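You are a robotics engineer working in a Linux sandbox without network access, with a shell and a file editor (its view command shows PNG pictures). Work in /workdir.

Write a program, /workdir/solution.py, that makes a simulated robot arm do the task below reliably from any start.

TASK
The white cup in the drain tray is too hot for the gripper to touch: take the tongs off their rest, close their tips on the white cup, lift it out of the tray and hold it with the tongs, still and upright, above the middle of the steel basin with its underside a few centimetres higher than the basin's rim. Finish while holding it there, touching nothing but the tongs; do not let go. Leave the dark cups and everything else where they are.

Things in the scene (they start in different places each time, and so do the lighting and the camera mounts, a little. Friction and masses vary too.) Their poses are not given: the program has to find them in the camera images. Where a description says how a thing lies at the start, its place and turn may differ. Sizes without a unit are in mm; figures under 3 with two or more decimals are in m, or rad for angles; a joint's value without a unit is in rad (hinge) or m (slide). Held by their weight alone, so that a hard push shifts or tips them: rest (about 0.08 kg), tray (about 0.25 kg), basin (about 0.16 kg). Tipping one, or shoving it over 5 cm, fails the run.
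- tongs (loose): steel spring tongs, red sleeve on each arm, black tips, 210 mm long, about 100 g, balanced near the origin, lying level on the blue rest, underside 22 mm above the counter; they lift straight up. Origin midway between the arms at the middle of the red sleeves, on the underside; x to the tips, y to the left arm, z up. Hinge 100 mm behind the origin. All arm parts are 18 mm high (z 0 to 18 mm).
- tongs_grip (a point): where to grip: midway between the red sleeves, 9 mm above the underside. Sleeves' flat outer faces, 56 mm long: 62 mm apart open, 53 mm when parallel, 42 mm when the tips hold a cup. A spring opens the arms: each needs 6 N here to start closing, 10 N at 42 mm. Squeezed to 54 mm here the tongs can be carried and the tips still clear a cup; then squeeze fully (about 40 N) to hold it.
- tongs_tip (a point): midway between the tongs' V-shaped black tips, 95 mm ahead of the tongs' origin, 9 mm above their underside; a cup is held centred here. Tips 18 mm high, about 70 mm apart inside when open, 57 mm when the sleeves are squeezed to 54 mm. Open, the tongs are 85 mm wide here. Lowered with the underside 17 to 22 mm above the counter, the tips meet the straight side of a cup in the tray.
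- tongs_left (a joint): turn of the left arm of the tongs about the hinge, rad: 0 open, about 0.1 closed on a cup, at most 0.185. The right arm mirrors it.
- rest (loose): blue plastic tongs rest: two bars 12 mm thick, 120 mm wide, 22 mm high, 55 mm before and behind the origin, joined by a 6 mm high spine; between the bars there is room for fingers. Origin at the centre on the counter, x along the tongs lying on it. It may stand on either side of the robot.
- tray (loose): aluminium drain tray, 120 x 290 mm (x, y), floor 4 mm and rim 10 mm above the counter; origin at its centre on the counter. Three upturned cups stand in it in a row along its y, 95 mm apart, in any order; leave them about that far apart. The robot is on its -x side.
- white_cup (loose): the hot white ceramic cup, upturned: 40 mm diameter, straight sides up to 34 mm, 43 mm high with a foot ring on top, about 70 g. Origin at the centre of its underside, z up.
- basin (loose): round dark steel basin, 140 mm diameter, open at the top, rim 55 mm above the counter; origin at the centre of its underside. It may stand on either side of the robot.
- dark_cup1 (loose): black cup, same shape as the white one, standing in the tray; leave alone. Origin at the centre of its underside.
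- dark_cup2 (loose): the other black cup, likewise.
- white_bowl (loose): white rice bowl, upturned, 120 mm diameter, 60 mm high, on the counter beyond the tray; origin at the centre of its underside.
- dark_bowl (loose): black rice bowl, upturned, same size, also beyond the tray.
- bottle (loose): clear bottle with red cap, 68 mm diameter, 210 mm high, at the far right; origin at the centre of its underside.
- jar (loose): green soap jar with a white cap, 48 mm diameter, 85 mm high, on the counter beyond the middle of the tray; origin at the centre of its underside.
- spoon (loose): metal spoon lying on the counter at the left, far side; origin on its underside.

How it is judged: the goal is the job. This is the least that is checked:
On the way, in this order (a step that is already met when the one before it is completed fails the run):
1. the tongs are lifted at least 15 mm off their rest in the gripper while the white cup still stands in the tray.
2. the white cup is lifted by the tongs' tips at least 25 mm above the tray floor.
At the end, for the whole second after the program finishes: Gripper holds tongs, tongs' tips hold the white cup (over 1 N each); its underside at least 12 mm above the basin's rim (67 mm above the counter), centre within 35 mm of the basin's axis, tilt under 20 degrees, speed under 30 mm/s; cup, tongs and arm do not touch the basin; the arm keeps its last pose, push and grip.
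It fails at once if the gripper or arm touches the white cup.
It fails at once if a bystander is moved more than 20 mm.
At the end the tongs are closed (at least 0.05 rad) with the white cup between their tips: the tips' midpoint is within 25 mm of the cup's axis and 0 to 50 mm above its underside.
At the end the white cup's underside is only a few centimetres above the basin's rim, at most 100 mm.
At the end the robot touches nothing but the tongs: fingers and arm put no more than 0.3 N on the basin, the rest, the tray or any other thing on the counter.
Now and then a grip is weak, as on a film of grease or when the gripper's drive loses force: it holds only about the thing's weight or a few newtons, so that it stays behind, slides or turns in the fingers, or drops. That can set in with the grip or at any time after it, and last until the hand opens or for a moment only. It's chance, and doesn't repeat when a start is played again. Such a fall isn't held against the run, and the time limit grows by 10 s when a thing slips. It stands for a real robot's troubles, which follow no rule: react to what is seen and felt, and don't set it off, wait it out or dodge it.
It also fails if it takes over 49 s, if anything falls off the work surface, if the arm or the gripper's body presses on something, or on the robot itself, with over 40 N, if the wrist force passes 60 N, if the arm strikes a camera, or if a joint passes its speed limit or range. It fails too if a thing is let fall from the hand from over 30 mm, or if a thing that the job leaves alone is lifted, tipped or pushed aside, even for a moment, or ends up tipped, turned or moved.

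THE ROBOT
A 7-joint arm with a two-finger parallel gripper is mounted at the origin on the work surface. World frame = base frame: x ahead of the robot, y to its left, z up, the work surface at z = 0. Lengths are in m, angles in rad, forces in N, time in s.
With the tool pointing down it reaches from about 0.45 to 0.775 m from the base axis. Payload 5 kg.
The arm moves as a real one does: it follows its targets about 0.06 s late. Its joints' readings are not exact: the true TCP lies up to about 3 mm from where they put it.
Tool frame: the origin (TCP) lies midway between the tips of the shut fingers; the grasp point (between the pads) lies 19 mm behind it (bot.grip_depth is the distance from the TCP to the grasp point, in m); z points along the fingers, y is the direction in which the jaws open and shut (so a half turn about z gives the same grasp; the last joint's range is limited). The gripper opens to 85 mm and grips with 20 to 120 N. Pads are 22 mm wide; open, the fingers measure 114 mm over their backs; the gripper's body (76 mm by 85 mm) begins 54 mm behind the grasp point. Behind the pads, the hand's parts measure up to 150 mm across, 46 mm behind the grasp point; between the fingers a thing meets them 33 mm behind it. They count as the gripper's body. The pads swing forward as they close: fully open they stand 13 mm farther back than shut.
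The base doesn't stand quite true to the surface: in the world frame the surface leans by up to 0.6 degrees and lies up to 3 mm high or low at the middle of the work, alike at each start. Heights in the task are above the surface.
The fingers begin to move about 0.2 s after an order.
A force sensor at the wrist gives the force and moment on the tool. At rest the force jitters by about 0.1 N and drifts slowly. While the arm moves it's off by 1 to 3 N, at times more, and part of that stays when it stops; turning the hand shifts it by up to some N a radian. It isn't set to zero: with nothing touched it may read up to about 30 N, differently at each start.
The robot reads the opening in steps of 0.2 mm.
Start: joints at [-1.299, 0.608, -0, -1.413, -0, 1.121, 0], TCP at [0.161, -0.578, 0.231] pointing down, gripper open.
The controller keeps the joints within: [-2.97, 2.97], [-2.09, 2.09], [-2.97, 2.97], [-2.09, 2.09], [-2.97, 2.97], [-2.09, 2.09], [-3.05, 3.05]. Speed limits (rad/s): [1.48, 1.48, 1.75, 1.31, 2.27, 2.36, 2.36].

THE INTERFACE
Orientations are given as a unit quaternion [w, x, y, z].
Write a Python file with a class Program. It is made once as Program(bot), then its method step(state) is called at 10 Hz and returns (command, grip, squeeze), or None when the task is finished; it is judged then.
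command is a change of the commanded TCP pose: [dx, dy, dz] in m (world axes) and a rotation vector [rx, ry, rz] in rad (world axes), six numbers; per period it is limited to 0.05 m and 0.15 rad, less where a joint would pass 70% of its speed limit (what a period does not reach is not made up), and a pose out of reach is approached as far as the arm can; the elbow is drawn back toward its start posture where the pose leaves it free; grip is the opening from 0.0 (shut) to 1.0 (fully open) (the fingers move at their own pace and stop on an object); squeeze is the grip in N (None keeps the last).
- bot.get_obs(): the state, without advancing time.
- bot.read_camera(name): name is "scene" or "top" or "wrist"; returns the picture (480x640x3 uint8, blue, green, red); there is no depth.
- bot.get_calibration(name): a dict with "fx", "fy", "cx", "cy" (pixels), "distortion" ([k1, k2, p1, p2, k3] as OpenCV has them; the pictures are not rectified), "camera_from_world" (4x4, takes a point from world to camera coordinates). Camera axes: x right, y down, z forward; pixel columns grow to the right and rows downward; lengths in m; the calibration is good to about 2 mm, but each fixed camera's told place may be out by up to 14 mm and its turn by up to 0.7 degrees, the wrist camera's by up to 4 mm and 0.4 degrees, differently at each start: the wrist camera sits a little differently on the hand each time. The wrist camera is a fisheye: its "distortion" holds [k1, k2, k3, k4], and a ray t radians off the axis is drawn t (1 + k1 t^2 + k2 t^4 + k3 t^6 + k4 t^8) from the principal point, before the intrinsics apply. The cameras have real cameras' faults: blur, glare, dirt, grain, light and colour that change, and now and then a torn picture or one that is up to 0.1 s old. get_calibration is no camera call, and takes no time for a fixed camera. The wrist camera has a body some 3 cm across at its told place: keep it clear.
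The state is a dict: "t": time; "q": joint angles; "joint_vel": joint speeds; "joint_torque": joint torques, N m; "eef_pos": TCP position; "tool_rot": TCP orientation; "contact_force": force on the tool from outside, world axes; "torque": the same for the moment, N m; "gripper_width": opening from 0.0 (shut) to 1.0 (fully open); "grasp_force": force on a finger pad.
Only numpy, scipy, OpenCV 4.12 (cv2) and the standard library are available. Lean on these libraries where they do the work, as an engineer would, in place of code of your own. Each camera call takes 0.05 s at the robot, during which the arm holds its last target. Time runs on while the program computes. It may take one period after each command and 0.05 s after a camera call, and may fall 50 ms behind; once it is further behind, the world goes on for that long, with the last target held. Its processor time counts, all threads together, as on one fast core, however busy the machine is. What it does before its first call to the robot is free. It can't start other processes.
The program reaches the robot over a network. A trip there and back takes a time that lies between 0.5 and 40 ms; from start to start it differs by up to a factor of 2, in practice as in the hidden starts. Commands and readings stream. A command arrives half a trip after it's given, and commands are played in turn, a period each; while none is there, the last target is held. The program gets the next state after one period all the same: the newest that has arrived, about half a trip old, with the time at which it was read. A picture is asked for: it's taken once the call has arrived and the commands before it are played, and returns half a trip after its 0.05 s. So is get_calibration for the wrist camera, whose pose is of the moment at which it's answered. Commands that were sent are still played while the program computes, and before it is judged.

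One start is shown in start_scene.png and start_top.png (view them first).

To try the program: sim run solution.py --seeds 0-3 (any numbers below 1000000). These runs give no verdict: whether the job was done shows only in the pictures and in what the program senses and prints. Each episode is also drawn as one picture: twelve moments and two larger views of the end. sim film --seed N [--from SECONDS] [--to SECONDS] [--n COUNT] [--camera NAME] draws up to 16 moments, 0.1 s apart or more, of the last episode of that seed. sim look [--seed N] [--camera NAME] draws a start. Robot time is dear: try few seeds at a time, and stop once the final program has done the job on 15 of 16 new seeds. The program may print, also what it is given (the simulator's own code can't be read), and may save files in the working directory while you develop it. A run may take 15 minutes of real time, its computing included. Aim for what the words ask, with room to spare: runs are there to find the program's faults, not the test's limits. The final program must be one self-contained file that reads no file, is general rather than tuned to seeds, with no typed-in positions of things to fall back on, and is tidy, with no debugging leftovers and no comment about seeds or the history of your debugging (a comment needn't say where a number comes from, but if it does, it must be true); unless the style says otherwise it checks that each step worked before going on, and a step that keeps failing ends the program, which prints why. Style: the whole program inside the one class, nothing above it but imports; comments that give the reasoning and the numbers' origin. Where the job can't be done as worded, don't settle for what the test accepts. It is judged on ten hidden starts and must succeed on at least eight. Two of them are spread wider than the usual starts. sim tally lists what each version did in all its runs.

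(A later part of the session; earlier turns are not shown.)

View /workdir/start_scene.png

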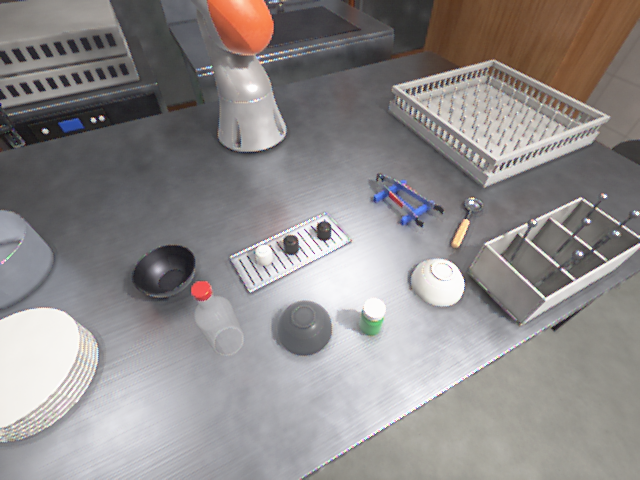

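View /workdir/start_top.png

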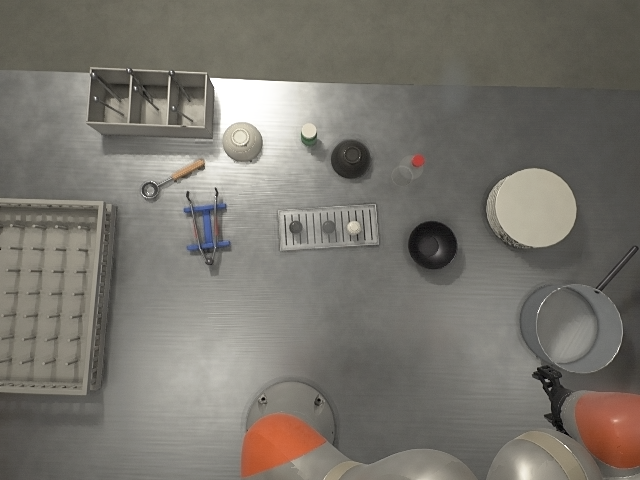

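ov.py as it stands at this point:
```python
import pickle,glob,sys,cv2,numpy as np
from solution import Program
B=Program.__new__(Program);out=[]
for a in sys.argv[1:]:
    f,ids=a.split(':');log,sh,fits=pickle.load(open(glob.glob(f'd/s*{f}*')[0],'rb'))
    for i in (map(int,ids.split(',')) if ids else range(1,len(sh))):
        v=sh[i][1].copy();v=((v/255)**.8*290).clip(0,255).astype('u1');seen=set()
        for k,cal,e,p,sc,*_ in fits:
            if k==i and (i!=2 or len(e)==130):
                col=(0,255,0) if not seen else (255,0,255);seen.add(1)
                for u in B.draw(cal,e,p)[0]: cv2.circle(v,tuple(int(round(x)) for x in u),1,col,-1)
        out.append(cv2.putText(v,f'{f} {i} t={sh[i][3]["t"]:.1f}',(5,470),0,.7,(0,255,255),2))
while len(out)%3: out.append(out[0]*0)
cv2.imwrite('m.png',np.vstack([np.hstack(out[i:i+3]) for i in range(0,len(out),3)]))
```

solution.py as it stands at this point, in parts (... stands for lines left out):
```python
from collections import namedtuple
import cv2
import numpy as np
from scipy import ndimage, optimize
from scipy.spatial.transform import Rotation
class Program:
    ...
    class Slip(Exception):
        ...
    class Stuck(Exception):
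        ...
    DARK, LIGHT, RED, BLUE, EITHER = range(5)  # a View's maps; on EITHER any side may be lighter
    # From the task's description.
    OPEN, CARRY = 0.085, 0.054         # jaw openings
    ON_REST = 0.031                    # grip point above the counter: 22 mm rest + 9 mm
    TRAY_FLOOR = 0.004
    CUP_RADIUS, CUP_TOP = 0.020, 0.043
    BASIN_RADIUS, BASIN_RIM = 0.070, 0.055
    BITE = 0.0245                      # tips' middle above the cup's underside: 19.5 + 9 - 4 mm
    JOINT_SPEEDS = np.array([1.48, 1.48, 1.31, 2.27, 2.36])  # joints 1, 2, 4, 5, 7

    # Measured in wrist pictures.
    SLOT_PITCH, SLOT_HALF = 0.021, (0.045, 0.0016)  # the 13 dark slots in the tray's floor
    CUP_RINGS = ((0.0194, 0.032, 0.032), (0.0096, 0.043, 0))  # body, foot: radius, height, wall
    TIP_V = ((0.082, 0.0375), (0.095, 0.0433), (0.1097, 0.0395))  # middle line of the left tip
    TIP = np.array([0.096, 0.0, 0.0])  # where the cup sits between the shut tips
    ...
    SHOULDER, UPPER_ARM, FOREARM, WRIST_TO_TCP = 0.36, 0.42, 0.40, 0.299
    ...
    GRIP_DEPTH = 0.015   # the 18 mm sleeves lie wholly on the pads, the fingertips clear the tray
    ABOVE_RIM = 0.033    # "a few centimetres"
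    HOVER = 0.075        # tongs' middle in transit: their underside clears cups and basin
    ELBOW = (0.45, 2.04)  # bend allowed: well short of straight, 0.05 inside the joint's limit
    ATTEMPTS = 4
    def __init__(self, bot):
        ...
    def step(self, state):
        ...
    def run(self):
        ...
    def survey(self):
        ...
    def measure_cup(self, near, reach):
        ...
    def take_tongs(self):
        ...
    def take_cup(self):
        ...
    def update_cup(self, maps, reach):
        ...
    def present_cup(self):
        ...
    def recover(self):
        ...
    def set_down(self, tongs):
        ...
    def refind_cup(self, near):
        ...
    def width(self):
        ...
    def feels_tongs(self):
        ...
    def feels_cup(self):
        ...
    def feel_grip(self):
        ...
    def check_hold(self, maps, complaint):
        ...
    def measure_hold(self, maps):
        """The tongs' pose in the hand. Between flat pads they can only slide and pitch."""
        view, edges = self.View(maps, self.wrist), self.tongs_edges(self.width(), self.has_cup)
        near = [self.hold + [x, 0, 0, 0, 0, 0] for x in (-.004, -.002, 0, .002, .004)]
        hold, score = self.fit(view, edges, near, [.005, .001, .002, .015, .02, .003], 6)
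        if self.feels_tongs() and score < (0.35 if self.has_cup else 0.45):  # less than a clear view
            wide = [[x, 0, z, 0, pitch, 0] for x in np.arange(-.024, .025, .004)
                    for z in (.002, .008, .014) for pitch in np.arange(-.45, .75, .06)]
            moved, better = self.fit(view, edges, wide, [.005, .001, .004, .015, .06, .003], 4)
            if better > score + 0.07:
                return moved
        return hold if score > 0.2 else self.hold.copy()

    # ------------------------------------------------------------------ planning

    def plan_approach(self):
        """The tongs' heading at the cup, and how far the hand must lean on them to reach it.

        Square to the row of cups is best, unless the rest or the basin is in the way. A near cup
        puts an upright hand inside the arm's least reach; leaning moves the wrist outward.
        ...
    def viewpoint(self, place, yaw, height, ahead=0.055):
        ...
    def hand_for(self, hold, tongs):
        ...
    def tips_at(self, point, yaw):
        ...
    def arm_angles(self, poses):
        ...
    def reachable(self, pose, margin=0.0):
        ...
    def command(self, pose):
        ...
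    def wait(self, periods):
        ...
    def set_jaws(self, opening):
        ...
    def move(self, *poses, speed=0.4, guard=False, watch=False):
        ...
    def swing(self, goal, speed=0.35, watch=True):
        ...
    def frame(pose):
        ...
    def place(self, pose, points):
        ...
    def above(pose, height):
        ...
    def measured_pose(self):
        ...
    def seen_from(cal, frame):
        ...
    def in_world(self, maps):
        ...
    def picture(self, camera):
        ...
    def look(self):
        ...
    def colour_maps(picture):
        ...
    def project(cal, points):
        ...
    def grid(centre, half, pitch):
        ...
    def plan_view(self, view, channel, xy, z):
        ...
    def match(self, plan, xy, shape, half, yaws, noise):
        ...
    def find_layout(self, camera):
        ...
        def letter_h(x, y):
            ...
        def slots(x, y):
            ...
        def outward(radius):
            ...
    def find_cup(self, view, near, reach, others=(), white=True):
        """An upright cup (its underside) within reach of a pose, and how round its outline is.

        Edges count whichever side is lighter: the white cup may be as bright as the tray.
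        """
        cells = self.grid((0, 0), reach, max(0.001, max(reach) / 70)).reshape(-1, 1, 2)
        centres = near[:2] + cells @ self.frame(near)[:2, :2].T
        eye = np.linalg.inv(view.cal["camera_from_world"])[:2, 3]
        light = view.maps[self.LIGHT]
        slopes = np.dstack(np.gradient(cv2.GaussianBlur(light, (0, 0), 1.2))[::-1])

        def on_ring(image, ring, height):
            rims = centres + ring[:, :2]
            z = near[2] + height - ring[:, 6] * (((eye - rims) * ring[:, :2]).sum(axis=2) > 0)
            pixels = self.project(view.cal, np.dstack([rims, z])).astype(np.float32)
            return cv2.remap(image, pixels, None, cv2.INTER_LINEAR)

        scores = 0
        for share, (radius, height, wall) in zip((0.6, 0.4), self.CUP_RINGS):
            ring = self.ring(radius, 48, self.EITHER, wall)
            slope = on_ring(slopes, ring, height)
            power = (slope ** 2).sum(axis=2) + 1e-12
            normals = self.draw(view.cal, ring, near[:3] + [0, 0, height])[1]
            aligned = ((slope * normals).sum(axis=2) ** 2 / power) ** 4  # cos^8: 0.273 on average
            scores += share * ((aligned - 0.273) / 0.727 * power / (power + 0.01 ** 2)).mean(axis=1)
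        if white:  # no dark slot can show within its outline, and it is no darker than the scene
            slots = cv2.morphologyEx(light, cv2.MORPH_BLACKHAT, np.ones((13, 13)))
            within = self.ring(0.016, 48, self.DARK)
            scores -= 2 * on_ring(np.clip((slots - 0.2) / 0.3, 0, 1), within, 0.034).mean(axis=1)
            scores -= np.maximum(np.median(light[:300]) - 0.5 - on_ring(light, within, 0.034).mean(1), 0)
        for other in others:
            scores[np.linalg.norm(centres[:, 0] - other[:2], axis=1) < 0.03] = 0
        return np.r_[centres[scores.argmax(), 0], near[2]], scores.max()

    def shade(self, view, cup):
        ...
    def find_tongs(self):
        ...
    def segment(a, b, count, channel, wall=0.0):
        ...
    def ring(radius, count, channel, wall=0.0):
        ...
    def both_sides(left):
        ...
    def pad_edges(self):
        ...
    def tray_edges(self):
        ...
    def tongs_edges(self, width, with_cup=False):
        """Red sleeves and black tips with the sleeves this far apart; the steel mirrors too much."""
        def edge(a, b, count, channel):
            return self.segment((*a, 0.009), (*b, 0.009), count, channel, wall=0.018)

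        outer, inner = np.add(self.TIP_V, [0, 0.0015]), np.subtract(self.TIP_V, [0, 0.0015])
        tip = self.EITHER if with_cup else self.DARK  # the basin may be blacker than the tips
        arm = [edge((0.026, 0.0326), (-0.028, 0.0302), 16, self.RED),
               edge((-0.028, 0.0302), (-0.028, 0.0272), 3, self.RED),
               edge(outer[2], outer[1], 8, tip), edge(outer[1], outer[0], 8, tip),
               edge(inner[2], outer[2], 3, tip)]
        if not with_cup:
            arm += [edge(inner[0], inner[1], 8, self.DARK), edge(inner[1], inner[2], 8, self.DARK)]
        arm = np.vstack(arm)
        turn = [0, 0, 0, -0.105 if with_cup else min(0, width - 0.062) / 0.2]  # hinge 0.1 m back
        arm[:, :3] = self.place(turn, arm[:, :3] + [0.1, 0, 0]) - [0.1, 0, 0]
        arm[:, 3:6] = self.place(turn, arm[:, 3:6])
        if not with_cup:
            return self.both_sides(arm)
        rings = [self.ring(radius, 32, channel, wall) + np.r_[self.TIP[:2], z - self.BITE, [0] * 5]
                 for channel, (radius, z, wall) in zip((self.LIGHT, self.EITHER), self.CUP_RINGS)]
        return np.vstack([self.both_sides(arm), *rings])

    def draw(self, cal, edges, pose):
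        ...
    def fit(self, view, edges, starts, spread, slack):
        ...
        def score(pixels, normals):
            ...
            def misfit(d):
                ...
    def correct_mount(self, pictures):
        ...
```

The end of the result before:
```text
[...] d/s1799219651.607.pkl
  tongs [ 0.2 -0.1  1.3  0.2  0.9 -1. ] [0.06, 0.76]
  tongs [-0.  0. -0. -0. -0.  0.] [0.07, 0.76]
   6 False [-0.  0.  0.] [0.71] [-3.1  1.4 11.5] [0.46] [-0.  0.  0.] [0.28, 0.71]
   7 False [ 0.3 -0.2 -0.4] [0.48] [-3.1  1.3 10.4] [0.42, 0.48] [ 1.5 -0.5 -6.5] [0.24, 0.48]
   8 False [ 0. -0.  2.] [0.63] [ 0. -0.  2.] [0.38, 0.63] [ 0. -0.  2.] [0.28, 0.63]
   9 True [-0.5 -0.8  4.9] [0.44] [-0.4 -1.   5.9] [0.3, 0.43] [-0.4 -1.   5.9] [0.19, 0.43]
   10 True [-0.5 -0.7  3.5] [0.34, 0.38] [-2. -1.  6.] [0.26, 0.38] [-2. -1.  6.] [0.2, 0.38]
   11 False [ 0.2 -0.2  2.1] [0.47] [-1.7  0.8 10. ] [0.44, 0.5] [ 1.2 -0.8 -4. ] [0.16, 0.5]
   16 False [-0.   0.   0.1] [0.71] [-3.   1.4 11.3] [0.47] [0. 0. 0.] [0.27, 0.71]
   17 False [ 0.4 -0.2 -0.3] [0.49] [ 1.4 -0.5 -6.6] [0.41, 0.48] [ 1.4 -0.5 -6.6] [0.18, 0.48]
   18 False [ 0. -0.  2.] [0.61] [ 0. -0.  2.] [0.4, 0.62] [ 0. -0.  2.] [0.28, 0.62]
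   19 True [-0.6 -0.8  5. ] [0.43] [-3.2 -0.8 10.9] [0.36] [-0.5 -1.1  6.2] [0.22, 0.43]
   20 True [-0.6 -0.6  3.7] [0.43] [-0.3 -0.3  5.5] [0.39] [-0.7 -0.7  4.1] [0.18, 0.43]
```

```bash
cd /workdir; python3 - <<'E'
s=open('solution.py').read()
i=s.index("        near = [self.hold + [x");j=s.index("    # ------------------------------------------------------------------ planning")
s=s[:i]+'''
        def search(slides, drops, turns, slack):
            starts = [self.hold + [x, 0, z, 0, a, 0] for x in slides for z in drops for a in turns]
            return self.fit(view, edges, starts, [.005, .001, .002, .015, .03, .003], slack)

        # A pose farther from the last one must explain the picture clearly better to be believed.
        hold, score = search(np.linspace(-.004, .004, 5), [0], [0], 6)
        if score < 0.6:
            other, better = search(np.linspace(-.008, .008, 5), [-.004, 0], np.linspace(-.18, .18, 13), 6)
            if better > score + 0.04:
                hold, score = other, better
        if score < 0.37 and self.feels_tongs():
            other, better = search(np.linspace(-.024, .024, 13), [-.012, -.006, 0],
                                   np.linspace(-.4, .7, 23), 6)
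            if better > score + 0.06:
                hold, score = other, better
        return hold if score > 0.2 else self.hold.copy()

'''+s[j:]
s=s.replace("-0.105 if with_cup","-self.SHUT if with_cup").replace("    JOINT_SPEEDS =","    SHUT = 0.1                         # each arm's turn when the tips hold a cup\n    JOINT_SPEEDS =")
open('solution.py','w').write(s)
E
cat > b.py <<'E'
import pickle,glob,numpy as np,cv2,time
from solution import Program
np.set_printoptions(precision=2,suppress=True,linewidth=200)
B=Program.__new__(Program);V=[]
for f in sorted(glob.glob('d/s*'))[4:]:
    log,sh,fits=pickle.load(open(f,'rb'))
    for k,cal,e,p,sc,st,*_ in fits:
        if len(st)==5:
            if len(e)==108 and sc>.5 and sh[k][4][2]>.04: ref=p
            if len(e)==140: V.append((B.View(B.colour_maps(cv2.medianBlur(sh[k][1],3)),cal),ref-[0,0,.001,0,0,0]))
for shut,R,rf,zf in((.105,.0194,.0096,.043),(.1,.0194,.0096,.043),(.1,.02,.0096,.043),(.1,.02,.0101,.043),(.097,.02,.0098,.043),(.1,.02,.0098,.045),(.1,.0204,.01,.044)):
    B.SHUT=shut;B.CUP_RINGS=((R,.032,.032),(rf,zf,0));e=B.tongs_edges(.041,True);o=[]
    for v,ref in V[::2]+V[1::4]:
        h,s=B.fit(v,e,[ref+[x,0,0,0,0,0] for x in(-.002,0,.002)],[.005,.001,.002,.015,.03,.003],6);o.append([*(B.place(h,B.TIP)-B.place(ref,B.TIP))*1e3,s])
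    print(shut,R,rf,zf,np.mean(o,0),np.std(o,0))
E
python3 b.py
```

```text
0.105 0.0194 0.0096 0.043 [-0.81 -0.6   3.06  0.42] [0.45 0.33 1.22 0.03]
0.1 0.0194 0.0096 0.043 [-0.74  0.07 -0.27  0.43] [0.49 0.29 1.4  0.03]
0.1 0.02 0.0096 0.043 [-0.45  0.05 -0.25  0.43] [0.54 0.31 1.29 0.02]
0.1 0.02 0.0101 0.043 [-0.38  0.15 -0.84  0.43] [0.64 0.29 1.03 0.03]
0.097 0.02 0.0098 0.043 [-0.2   0.49 -2.53  0.42] [0.54 0.34 1.61 0.02]
0.1 0.02 0.0098 0.045 [-0.52  0.07 -0.77  0.42] [0.54 0.31 1.27 0.03]
0.1 0.0204 0.01 0.044 [-0.34  0.17 -1.3   0.42] [0.46 0.31 1.21 0.03]
```

```bash
cd /workdir; cat > i_droop.py <<'E'

_D=Program
class Program(_D):
    done=False
    def plan_approach(s):
        y,l=super().plan_approach();return (y,l) if s.done else (y,-.3)
    def present_cup(s):
        if not s.done:
            s.done=True
            yield from s.move(s.above(s.pose,.07),speed=.12)
            yield from s.move(np.r_[s.pose[:4],0]);s.hold[4]=0
        yield from super().present_cup()
E
mk(){ (echo "MODE='$1';DELAY=$2"; cat inj.py) > i_$1.py; cat solution.py dev.py i_$1.py > t_$1.py; sim run t_$1.py --seeds $3 > o_$1.txt; }
mk stay 0 15; mk both 0.5 16; mk false 0.8 17;mk cup 0.3 19;  cat solution.py dev.py i_droop.py > t_droop.py; sim run t_droop.py --seeds 18 > o_droop.txt; for m in stay both false cup droop; do echo == $m; grep -v '#2 ' o_$m.txt; done
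```

```text
== stay
seed 15: ran (28.77 s, 1.3 s of it while the program computed)
  peaks (forces smoothed over 0.04 s; joint_speed as a share of its limit): {'wrist_N': 10.9, 'joint_speed': 0.57}
  printed:
    layout [([0.453, -0.237, -0.314], 1.02), ([0.663, -0.132, -0.052], 0.9), ([0.597, 0.273], 1.08), ([0.675, -0.354], 0.25)]
       cup [672.6 -40.2  -2.2] 0.58 5.71
       cup [ 660.6 -133.    -2.2] 0.55 4.45
       cup [ 663.  -228.5   -2.2] 0.37 5.14
       cup [673.6 -38.2  -2.2] 0.46 5.66
      7.8 #4 n108/13 0.72 [455.7, -237.7, 24.9, -15.1, 0.2, -0.2] w85.0 f0.0
      8.7 #5 n108/13 0.74 [455.5, -238.0, 25.5, -15.1, 0.2, -0.2] w85.0 f0.0
    At 11.6 s the grip on the tongs gave way (67 mm, 0 N); starting again from the tongs.
     13.4 #6 n108/5 0.14 [-0.6, 3.0, 13.3, -0.2, -0.7, -0.0] w67.0 f0.0
     13.4 #6 n108/130 0.15 [-3.3, 2.8, 9.2, 0.2, 6.5, -0.1] w67.0 f0.0
     15.1 #7 n108/13 0.73 [455.7, -237.9, 26.1, -15.0, 1.1, -0.9] w85.0 f0.0
     16.0 #8 n108/13 0.74 [455.5, -238.0, 25.6, -15.1, 0.3, -0.2] w85.0 f0.0
     19.1 #9 n108/5 0.60 [-1.0, 0.4, 13.3, 0.0, -0.3, -0.1] w54.2 f7.1
     21.0 #10 n108/5 0.56 [-0.8, 0.7, 13.0, -0.2, -0.5, -0.2] w54.2 f7.1
     21.0 #10 n108/130 0.56 [-0.8, 0.7, 13.0, -0.2, -0.5, -0.2] w54.2 f7.1
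       cup [672.6 -39.2  -2.2] 0.57 5.76
     22.7 #11 n108/5 0.51 [-1.2, 0.9, 12.8, -0.2, -0.6, -0.2] w54.2 f7.1
     22.7 #11 n108/130 0.51 [-1.2, 0.9, 12.8, -0.2, -0.6, -0.2] w54.2 f7.1
     24.4 #12 n140/5 0.44 [-1.6, 0.7, 10.9, 0.2, -0.1, -0.2] w41.3 f41.7
     24.4 #12 n140/130 0.44 [-1.6, 0.7, 10.9, 0.2, -0.1, -0.2] w41.3 f41.7
     27.4 #13 n140/5 0.38 [-1.4, 0.5, 10.2, 0.2, -0.8, -0.2] w41.3 f41.7
     27.4 #13 n140/130 0.38 [-1.4, 0.5, 10.2, 0.2, -0.8, -0.2] w41.3 f41.7
    Holding the white cup above the basin.
    d/s1799220095.036.pkl
seed 15 drawn, picture: /workdir/pics/film_23_15.png
1 run
== both
seed 16: ran (21.6 s, 1.42 s of it while the program computed)
  peaks (forces smoothed over 0.04 s; joint_speed as a share of its limit): {'wrist_N': 12.23, 'joint_speed': 0.6}
  printed:
    layout [([0.513, 0.183, -0.105], 1.03), ([0.492, -0.066, 0.052], 1.04), ([0.432, -0.306], 1.04), ([0.678, -0.294], 0.73)]
       cup [494.7  40.3  -1. ] 0.61 4.52
       cup [503.5 -56.7  -1. ] 0.52 6.0
       cup [ 507.7 -147.8   -1. ] 0.51 5.17
       cup [504.5 -57.7  -1. ] 0.57 5.9
      5.7 #4 n108/13 0.74 [523.3, 194.4, 23.4, -8.1, 0.1, -0.1] w85.0 f0.0
      6.7 #5 n108/13 0.74 [522.9, 194.1, 25.1, -8.2, 0.3, -0.6] w85.0 f0.0
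      9.8 #6 n108/5 0.71 [-0.6, 0.0, 11.9, 0.0, -6.0, -0.3] w54.2 f7.1
     11.7 #7 n108/5 0.65 [-0.4, -0.1, 12.4, 0.1, -5.7, -0.5] w54.2 f7.1
       cup [503.5 -57.7  -1. ] 0.53 5.78
     13.3 #8 n108/5 0.59 [-0.8, -0.2, 13.4, 0.3, -5.4, -0.7] w54.2 f7.1
     13.3 #8 n108/130 0.59 [-0.9, -0.1, 13.4, 0.3, -5.4, -0.7] w54.2 f7.1
     15.0 #9 n140/5 0.46 [-0.6, 0.0, 11.4, 0.3, -6.3, -0.6] w41.3 f42.6
     15.0 #9 n140/130 0.46 [-0.5, 0.1, 11.1, 0.1, -7.0, -0.5] w41.3 f42.6
    At 16.8 s the grip on the cup gave way (52 mm, 8 N); starting again from the tongs.
     18.2 #10 n108/5 0.13 [7.6, -1.6, 11.8, 1.9, -5.3, -0.5] w67.0 f0.0
     18.2 #10 n108/130 0.17 [-2.9, -2.4, 7.5, 0.3, -15.2, -0.5] w67.0 f0.0
       cup [ 450.8 -298.8   -5. ] 0.38 5.82
    Giving up: the cup fell into the basin, where level tongs cannot reach it.
    d/s1799220207.447.pkl
seed 16 drawn, picture: /workdir/pics/film_24_16.png
1 run
== false
seed 17: ran (43.86 s, 2.01 s of it while the program computed)
  peaks (forces smoothed over 0.04 s; joint_speed as a share of its limit): {'wrist_N': 11.52, 'joint_speed': 0.59}
  printed:
    layout [([0.516, -0.261, -0.105], 1.03), ([0.531, 0.018, 0.0], 1.01), ([0.471, 0.33], 1.03), ([0.69, -0.354], 0.87)]
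       cup [548.5   9.2  -1.6] 0.6 4.42
       cup [553.2 -83.9  -1.6] 0.6 4.13
       cup [536.2  77.2  -1.6] 0.51 5.86
       cup [537.2  76.2  -1.6] 0.46 5.79
      7.9 #4 n108/13 0.68 [528.1, -274.3, 26.6, -8.5, 0.1, -0.2] w85.0 f0.0
      8.8 #5 n108/13 0.72 [528.2, -274.3, 26.3, -8.5, 0.1, -0.7] w85.0 f0.0
     11.9 #6 n108/5 0.59 [-1.1, 0.3, 11.9, -0.1, -0.4, -0.1] w54.2 f7.1
     11.9 #6 n108/130 0.59 [-1.1, 0.3, 11.9, -0.1, -0.4, -0.1] w54.2 f7.1
     14.2 #7 n108/5 0.53 [-0.4, 0.2, 11.9, -0.1, -0.9, -0.2] w54.2 f7.1
     14.2 #7 n108/130 0.51 [-1.3, 0.2, 12.1, -0.3, -1.3, -0.3] w54.2 f7.1
       cup [536.2  76.2  -1.6] 0.5 5.54
     15.9 #8 n108/5 0.51 [-0.9, 0.0, 12.4, 0.1, -0.2, -0.3] w54.2 f7.1
     15.9 #8 n108/130 0.51 [-0.8, 0.0, 12.6, 0.1, -0.1, -0.3] w54.2 f7.1
     17.6 #9 n140/5 0.38 [-2.4, 0.4, 10.3, -0.6, -2.5, -0.1] w41.3 f42.1
     17.6 #9 n140/130 0.38 [-2.3, 0.7, 9.3, -0.7, -2.6, -0.2] w41.3 f42.1
    At 19.5 s TEST; starting again from the tongs.
     20.1 #10 n140/5 0.38 [-2.2, 0.3, 10.2, -0.2, -2.2, -0.1] w41.3 f42.1
     20.1 #10 n140/130 0.38 [-2.2, 0.2, 10.2, -0.2, -2.3, -0.1] w41.3 f42.1
       cup [537.2  76.2  -1.6] 0.61 5.59
     24.6 #11 n108/5 0.53 [-0.8, 0.1, 12.3, -0.1, -0.8, -0.3] w54.0 f7.1
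     24.6 #11 n108/130 0.53 [-0.8, 0.1, 12.3, -0.1, -0.8, -0.3] w54.0 f7.1
     30.0 #12 n108/13 0.71 [529.1, -274.9, 27.2, -8.3, -0.0, -2.8] w85.0 f0.0
     30.9 #13 n108/13 0.75 [528.9, -274.7, 26.9, -8.4, -0.5, -3.4] w85.0 f0.0
     34.0 #14 n108/5 0.58 [-1.0, 0.4, 11.4, -0.2, 0.3, -0.1] w54.2 f7.1
     34.0 #14 n108/130 0.59 [-1.0, 0.4, 11.4, -0.2, 0.3, -0.1] w54.2 f7.1
     36.2 #15 n108/5 0.52 [-0.3, 0.2, 11.4, -0.4, -0.4, -0.2] w54.2 f7.1
     36.2 #15 n108/130 0.52 [-0.3, 0.2, 11.4, -0.4, -0.4, -0.2] w54.2 f7.1
       cup [537.2  76.2  -1.6] 0.5 5.55
     38.0 #16 n108/5 0.50 [-0.7, 0.1, 11.7, -0.1, 0.4, -0.3] w54.2 f7.1
     38.0 #16 n108/130 0.51 [-0.7, 0.1, 11.8, -0.1, 0.4, -0.2] w54.2 f7.1
     39.7 #17 n140/5 0.40 [-2.3, 0.5, 9.5, -0.9, -1.9, -0.1] w41.3 f41.9
     39.7 #17 n140/130 0.40 [-2.3, 0.5, 9.5, -0.9, -1.9, -0.1] w41.3 f41.9
     42.4 #18 n140/5 0.40 [-2.5, 0.3, 9.2, 0.1, 0.6, -0.2] w41.3 f41.9
     42.4 #18 n140/130 0.40 [-2.5, 0.4, 9.3, 0.0, 0.7, -0.2] w41.3 f41.9
    Holding the white cup above the basin.
    d/s1799220381.490.pkl
seed 17 drawn, picture: /workdir/pics/film_25_17.png
1 run
== cup
seed 19: stopped at 49.00 s: out of time (49.0 s, 2.76 s of it while the program computed)
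  peaks (forces smoothed over 0.04 s; joint_speed as a share of its limit): {'wrist_N': 9.91, 'joint_speed': 0.6}
  printed:
    layout [([0.504, 0.261, -0.209], 1.02), ([0.618, -0.087, 0.0], 1.02), ([0.375, -0.249], 1.0), ([0.723, -0.297], 0.63)]
       cup [607.1  -8.5  -1.2] 0.63 4.25
       cup [ 606.2 -197.1   -1.2] 0.57 5.8
       cup [ 608.7 -103.9   -1.2] 0.57 4.32
       cup [ 606.2 -196.1   -1.2] 0.52 5.64
      6.7 #4 n108/13 0.74 [497.5, 254.8, 24.3, -15.8, 0.1, -0.2] w85.0 f0.0
      7.6 #5 n108/13 0.75 [496.6, 254.6, 25.2, -15.8, 0.2, -0.5] w85.0 f0.0
     10.7 #6 n108/5 0.67 [-1.1, -0.1, 12.1, -0.1, -0.4, -0.0] w54.2 f7.1
     13.1 #7 n108/5 0.55 [-1.0, -0.3, 12.5, 0.0, -0.2, -0.1] w54.2 f7.1
     13.1 #7 n108/130 0.55 [-1.0, -0.2, 12.4, 0.0, -0.2, -0.1] w54.2 f7.1
       cup [ 605.2 -194.1   -1.2] 0.52 5.55
     14.8 #8 n108/5 0.47 [-1.3, -0.3, 12.6, 0.2, -0.1, -0.0] w54.2 f7.1
     14.8 #8 n108/130 0.47 [-1.4, -0.3, 12.6, 0.2, -0.2, -0.0] w54.2 f7.1
     16.5 #9 n140/5 0.40 [-1.8, -0.2, 10.9, 0.4, -0.1, -0.1] w41.3 f42.0
     16.5 #9 n140/130 0.40 [-1.8, -0.2, 10.9, 0.4, -0.1, -0.1] w41.3 f42.0
    At 18.2 s the grip on the cup gave way (51 mm, 9 N); starting again from the tongs.
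     19.6 #10 n108/5 0.69 [-0.4, -0.1, 12.5, -0.0, -0.5, -0.1] w58.0 f6.3
       cup [ 413.8 -157.6   -5.2] 0.52 5.59
       cup [ 411.8 -156.6   -5.2] 0.51 5.61
     29.4 #13 n108/13 0.75 [497.9, 254.2, 25.1, -15.8, 0.3, -1.8] w85.0 f0.0
     30.9 #14 n108/13 0.67 [496.7, 254.6, 26.3, -15.9, 0.0, -2.7] w85.0 f0.0
     34.0 #15 n108/5 0.60 [-1.1, -0.2, 10.8, -0.3, -18.7, -0.2] w54.2 f7.0
     34.0 #15 n108/130 0.59 [-1.1, -0.2, 10.8, -0.3, -18.7, -0.2] w54.2 f7.0
     36.5 #16 n108/5 0.53 [-1.6, -0.2, 11.1, -1.1, -19.8, -0.3] w54.2 f7.0
     36.5 #16 n108/130 0.49 [-1.4, -0.1, 10.9, -0.4, -18.8, -0.3] w54.2 f7.0
       cup [ 405.8 -154.6   -5.2] 0.3 6.26
     38.3 #17 n108/5 0.52 [-1.7, -0.4, 11.9, -1.0, -19.5, -0.2] w54.2 f7.0
     38.3 #17 n108/130 0.52 [-1.7, -0.4, 11.9, -1.0, -19.5, -0.2] w54.2 f7.0
    At 39.0 s the cup is not seated in the tips' Vs; starting again from the tongs.
     39.6 #18 n140/5 0.26 [-3.2, -1.1, 14.3, -1.5, -18.0, -0.3] w44.1 f40.7
     39.6 #18 n140/130 0.20 [3.2, -1.4, 3.6, -0.9, -28.7, -0.3] w44.1 f40.7
     39.6 #18 n140/897 0.20 [3.1, -1.4, 3.4, -0.9, -28.7, -0.3] w44.1 f40.7
       cup [ 405.8 -154.6   -5.2] 0.26 6.2
     41.9 #19 n108/5 0.55 [-1.6, -0.2, 11.2, -1.1, -19.9, -0.4] w54.0 f7.0
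     41.9 #19 n108/130 0.55 [-1.6, -0.2, 11.1, -1.1, -20.0, -0.4] w54.0 f7.0
       cup [ 412.7 -157.    -5.2] 0.46 5.66
seed 19 drawn, picture: /workdir/pics/film_26_19.png
1 run
== droop
seed 18: ran (24.23 s, 1.32 s of it while the program computed)
  peaks (forces smoothed over 0.04 s; joint_speed as a share of its limit): {'wrist_N': 8.76, 'joint_speed': 0.7}
  printed:
    layout [([0.492, 0.378, -0.209], 1.0), ([0.678, 0.09, 0.105], 1.0), ([0.468, -0.24], 1.04), ([0.705, -0.321], 0.59)]
       cup [661.5 154.4  -2.2] 0.61 5.95
       cup [679.6 -10.3  -2.2] 0.52 4.52
       cup [676.6  85.1  -2.2] 0.5 4.66
       cup [662.5 154.4  -2.2] 0.69 5.8
      6.6 #4 n108/13 0.68 [479.4, 378.3, 25.2, -10.6, 0.3, -0.2] w85.0 f0.0
      8.0 #5 n108/13 0.68 [479.4, 377.8, 24.7, -10.5, 0.5, -0.4] w85.0 f0.0
     11.1 #6 n108/5 0.55 [-0.6, 0.0, 12.4, 0.4, 17.4, -0.1] w54.2 f7.1
     11.1 #6 n108/130 0.55 [-0.6, 0.0, 12.4, 0.4, 17.3, -0.1] w54.2 f7.1
     13.0 #7 n108/5 0.56 [-0.6, -0.0, 12.3, 0.2, 17.0, -0.2] w54.2 f7.1
     13.0 #7 n108/130 0.56 [-0.6, -0.0, 12.3, 0.2, 17.0, -0.2] w54.2 f7.1
       cup [661.5 154.4  -2.2] 0.58 5.68
     14.7 #8 n108/5 0.45 [-0.4, -0.0, 12.7, 0.3, 17.4, -0.2] w54.2 f7.1
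     14.7 #8 n108/130 0.45 [-0.4, -0.0, 12.7, 0.3, 17.4, -0.2] w54.2 f7.1
     16.4 #9 n140/5 0.41 [-1.8, 0.0, 10.5, 0.4, 17.0, -0.2] w41.5 f42.3
     16.4 #9 n140/130 0.41 [-1.8, 0.0, 10.5, 0.4, 17.1, -0.2] w41.5 f42.3
     21.1 #10 n140/5 0.26 [-6.0, 0.7, 9.6, -0.0, 1.0, -0.2] w41.5 f42.3
     21.1 #10 n140/130 0.39 [-2.7, 0.2, 10.4, -0.2, 12.8, -0.1] w41.5 f42.3
     22.8 #11 n140/5 0.50 [-2.9, 0.1, 10.4, -0.5, 12.3, -0.1] w41.5 f42.3
     22.8 #11 n140/130 0.50 [-2.8, 0.1, 10.5, -0.5, 12.4, -0.1] w41.5 f42.3
    Holding the white cup above the basin.
    d/s1799220662.307.pkl
seed 18 drawn, picture: /workdir/pics/film_27_18.png
1 run
```

```bash
cd /workdir; python3 ov.py 207.447:10,11 662.307:10,11; cp m.png m0.png; sim film --seed 19 --from 30 --to 42 --n 12 --camera wrist
```

View /workdir/m0.png

```text
picture: /workdir/pics/part_0_19.png
```

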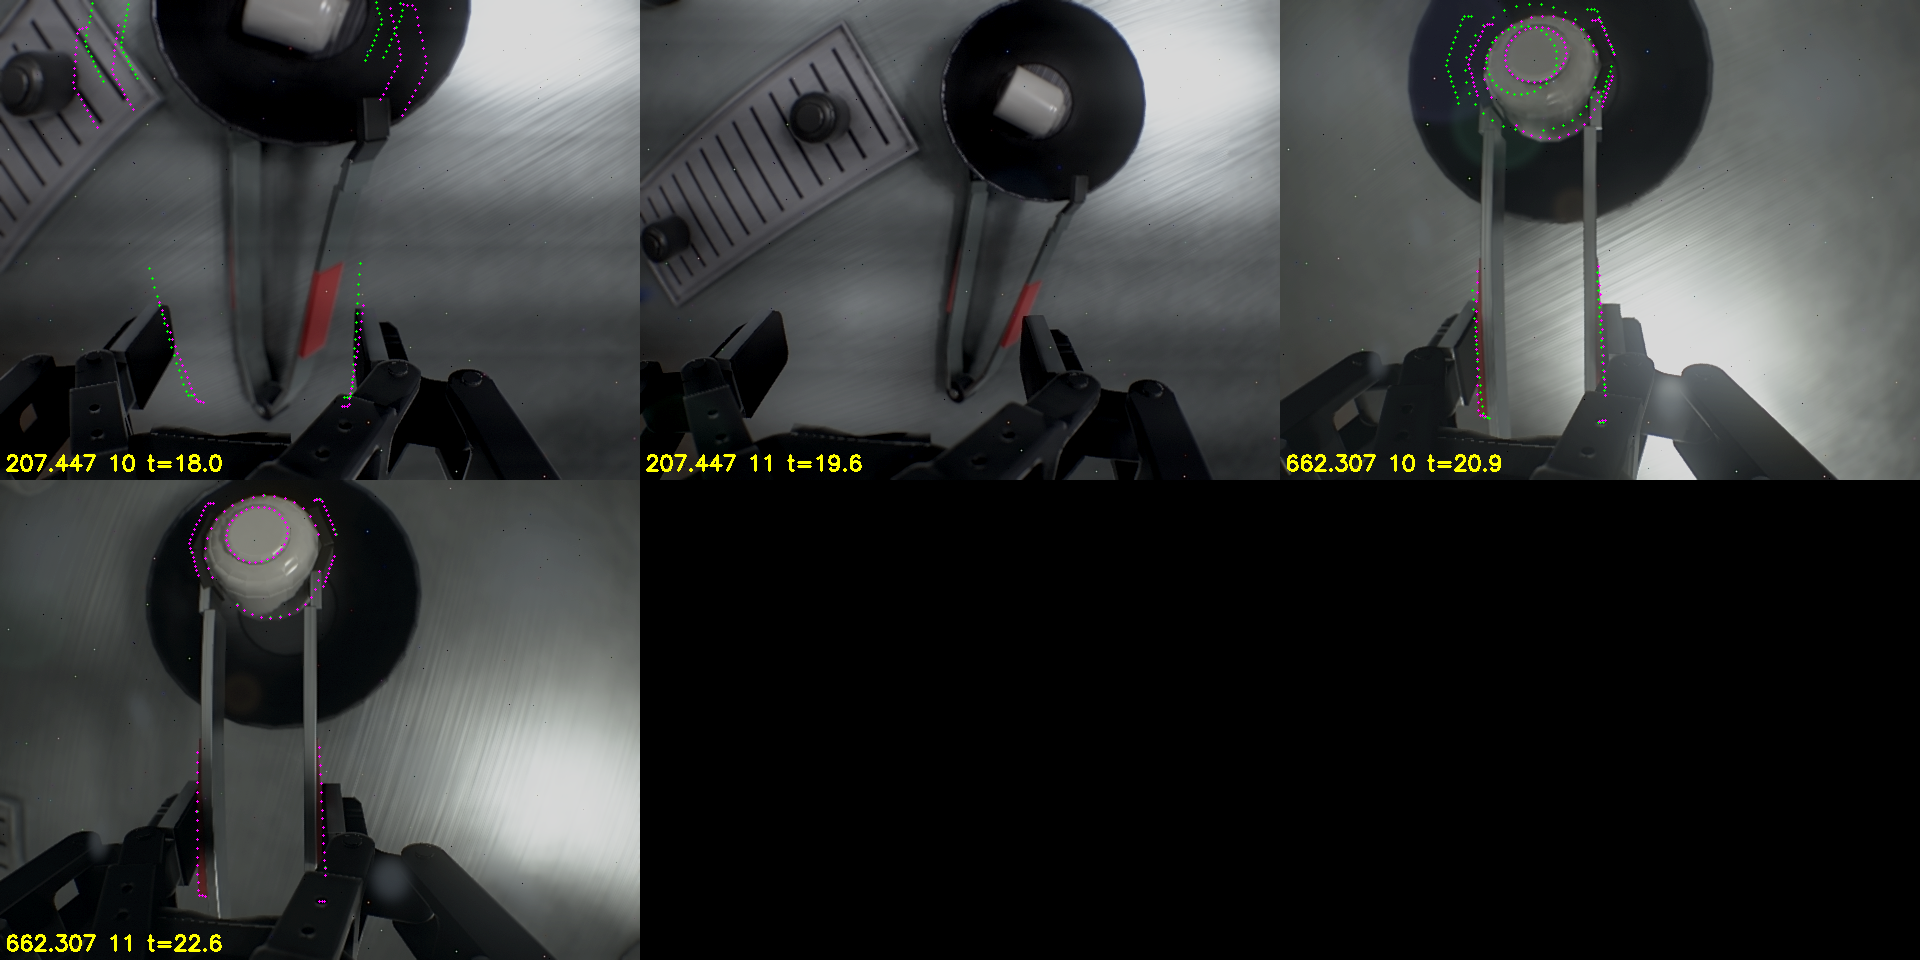

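View /workdir/pics/part_0_19.png

View /workdir/pics/film_26_19.png

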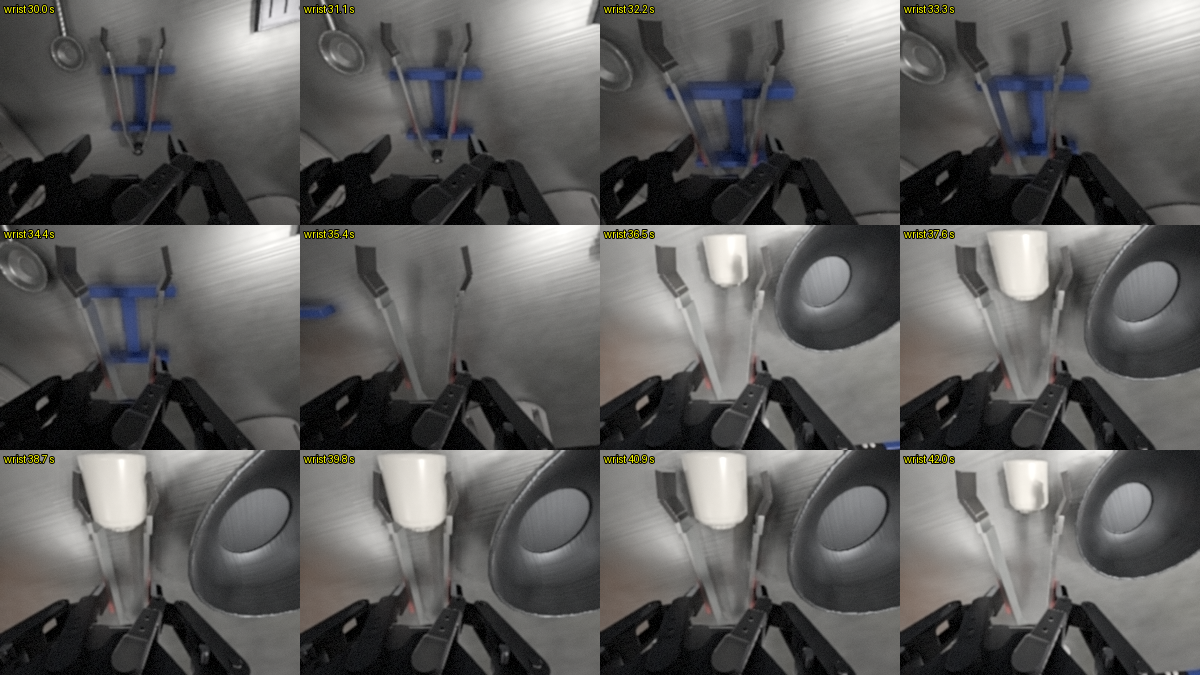

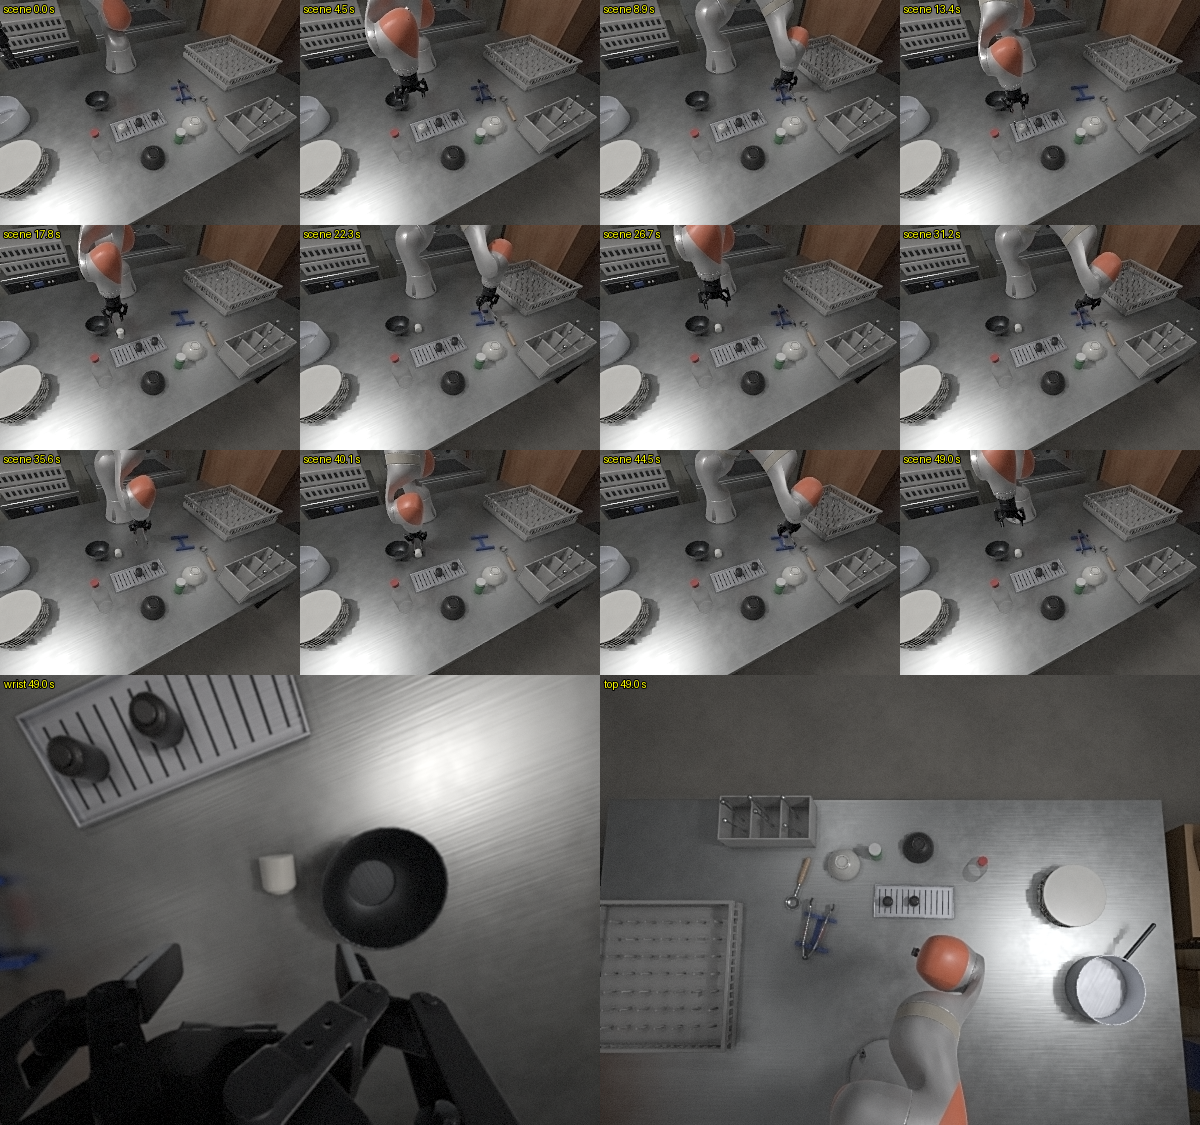

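```bash
cd /workdir; cat > b.py <<'E'
import pickle,glob,numpy as np,cv2,time,re
src=open('solution.py').read().replace("            scores += share * (","            self.parts.append(((aligned - 0.273) / 0.727 * power / (power + 0.01 ** 2)))\n            scores += share * (").replace("        return np.r_[centres[scores.argmax(), 0], near[2]]","        self.i=scores.argmax()\n        return np.r_[centres[scores.argmax(), 0], near[2]]")
exec(src);B=Program.__new__(Program);np.set_printoptions(precision=2,suppress=True,linewidth=200)
def go(sh,i,near,r):
    B.wrist=sh[-1][2];B.pose=sh[i][4];B.parts=[];c,s=B.find_cup(B.in_world(B.colour_maps(cv2.medianBlur(sh[i][1],3))),near,(r,r))
    print(i,c*1e3,round(s,2),[round(float(p[B.i].mean()),2) for p in B.parts])
for f in sorted(glob.glob('d/s*'))[4:]:
    log,sh,fits=pickle.load(open(f,'rb'));p=sh[3][4];go(sh,3,np.r_[p[0]+.045,p[1],-.002],.04)
    if '207.447' in f: print('side');go(sh,11,np.r_[.45,-.3,-.005],.05)
    if '482.128' in f: print('side');go(sh,11,np.r_[.49,-.2,-.005],.05)
E
python3 b.py
```

```text
3 [440.12 128.24  -2.  ] 0.36 [0.29, 0.46]
3 [650.54 -90.9   -2.  ] 0.64 [0.75, 0.47]
3 [630.73 -60.53  -2.  ] 0.52 [0.57, 0.44]
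3 [644.7  -27.36  -2.  ] 0.58 [0.55, 0.63]
3 [ 654.9  -124.79   -2.  ] 0.44 [0.43, 0.46]
3 [695.8   72.32  -2.  ] 0.62 [0.76, 0.41]
3 [523.33 208.73  -2.  ] 0.65 [0.82, 0.39]
3 [592.33   8.95  -2.  ] 0.65 [0.81, 0.42]
3 [ 509.57 -155.04   -2.  ] 0.65 [0.83, 0.39]
3 [485.01 -29.23  -2.  ] 0.62 [0.75, 0.42]
3 [584.1   50.73  -2.  ] 0.45 [0.49, 0.39]
side
11 [ 505. -202.   -5.] 0.24 [0.27, 0.19]
3 [646.99  34.08  -2.  ] 0.68 [0.84, 0.43]
3 [673.64 -38.65  -2.  ] 0.48 [0.47, 0.49]
3 [504.61 -57.17  -2.  ] 0.56 [0.72, 0.33]
side
11 [ 447. -299.   -5.] 0.39 [0.4, 0.38]
3 [537.18  76.34  -2.  ] 0.46 [0.45, 0.48]
3 [662.85 154.16  -2.  ] 0.69 [0.82, 0.49]
```

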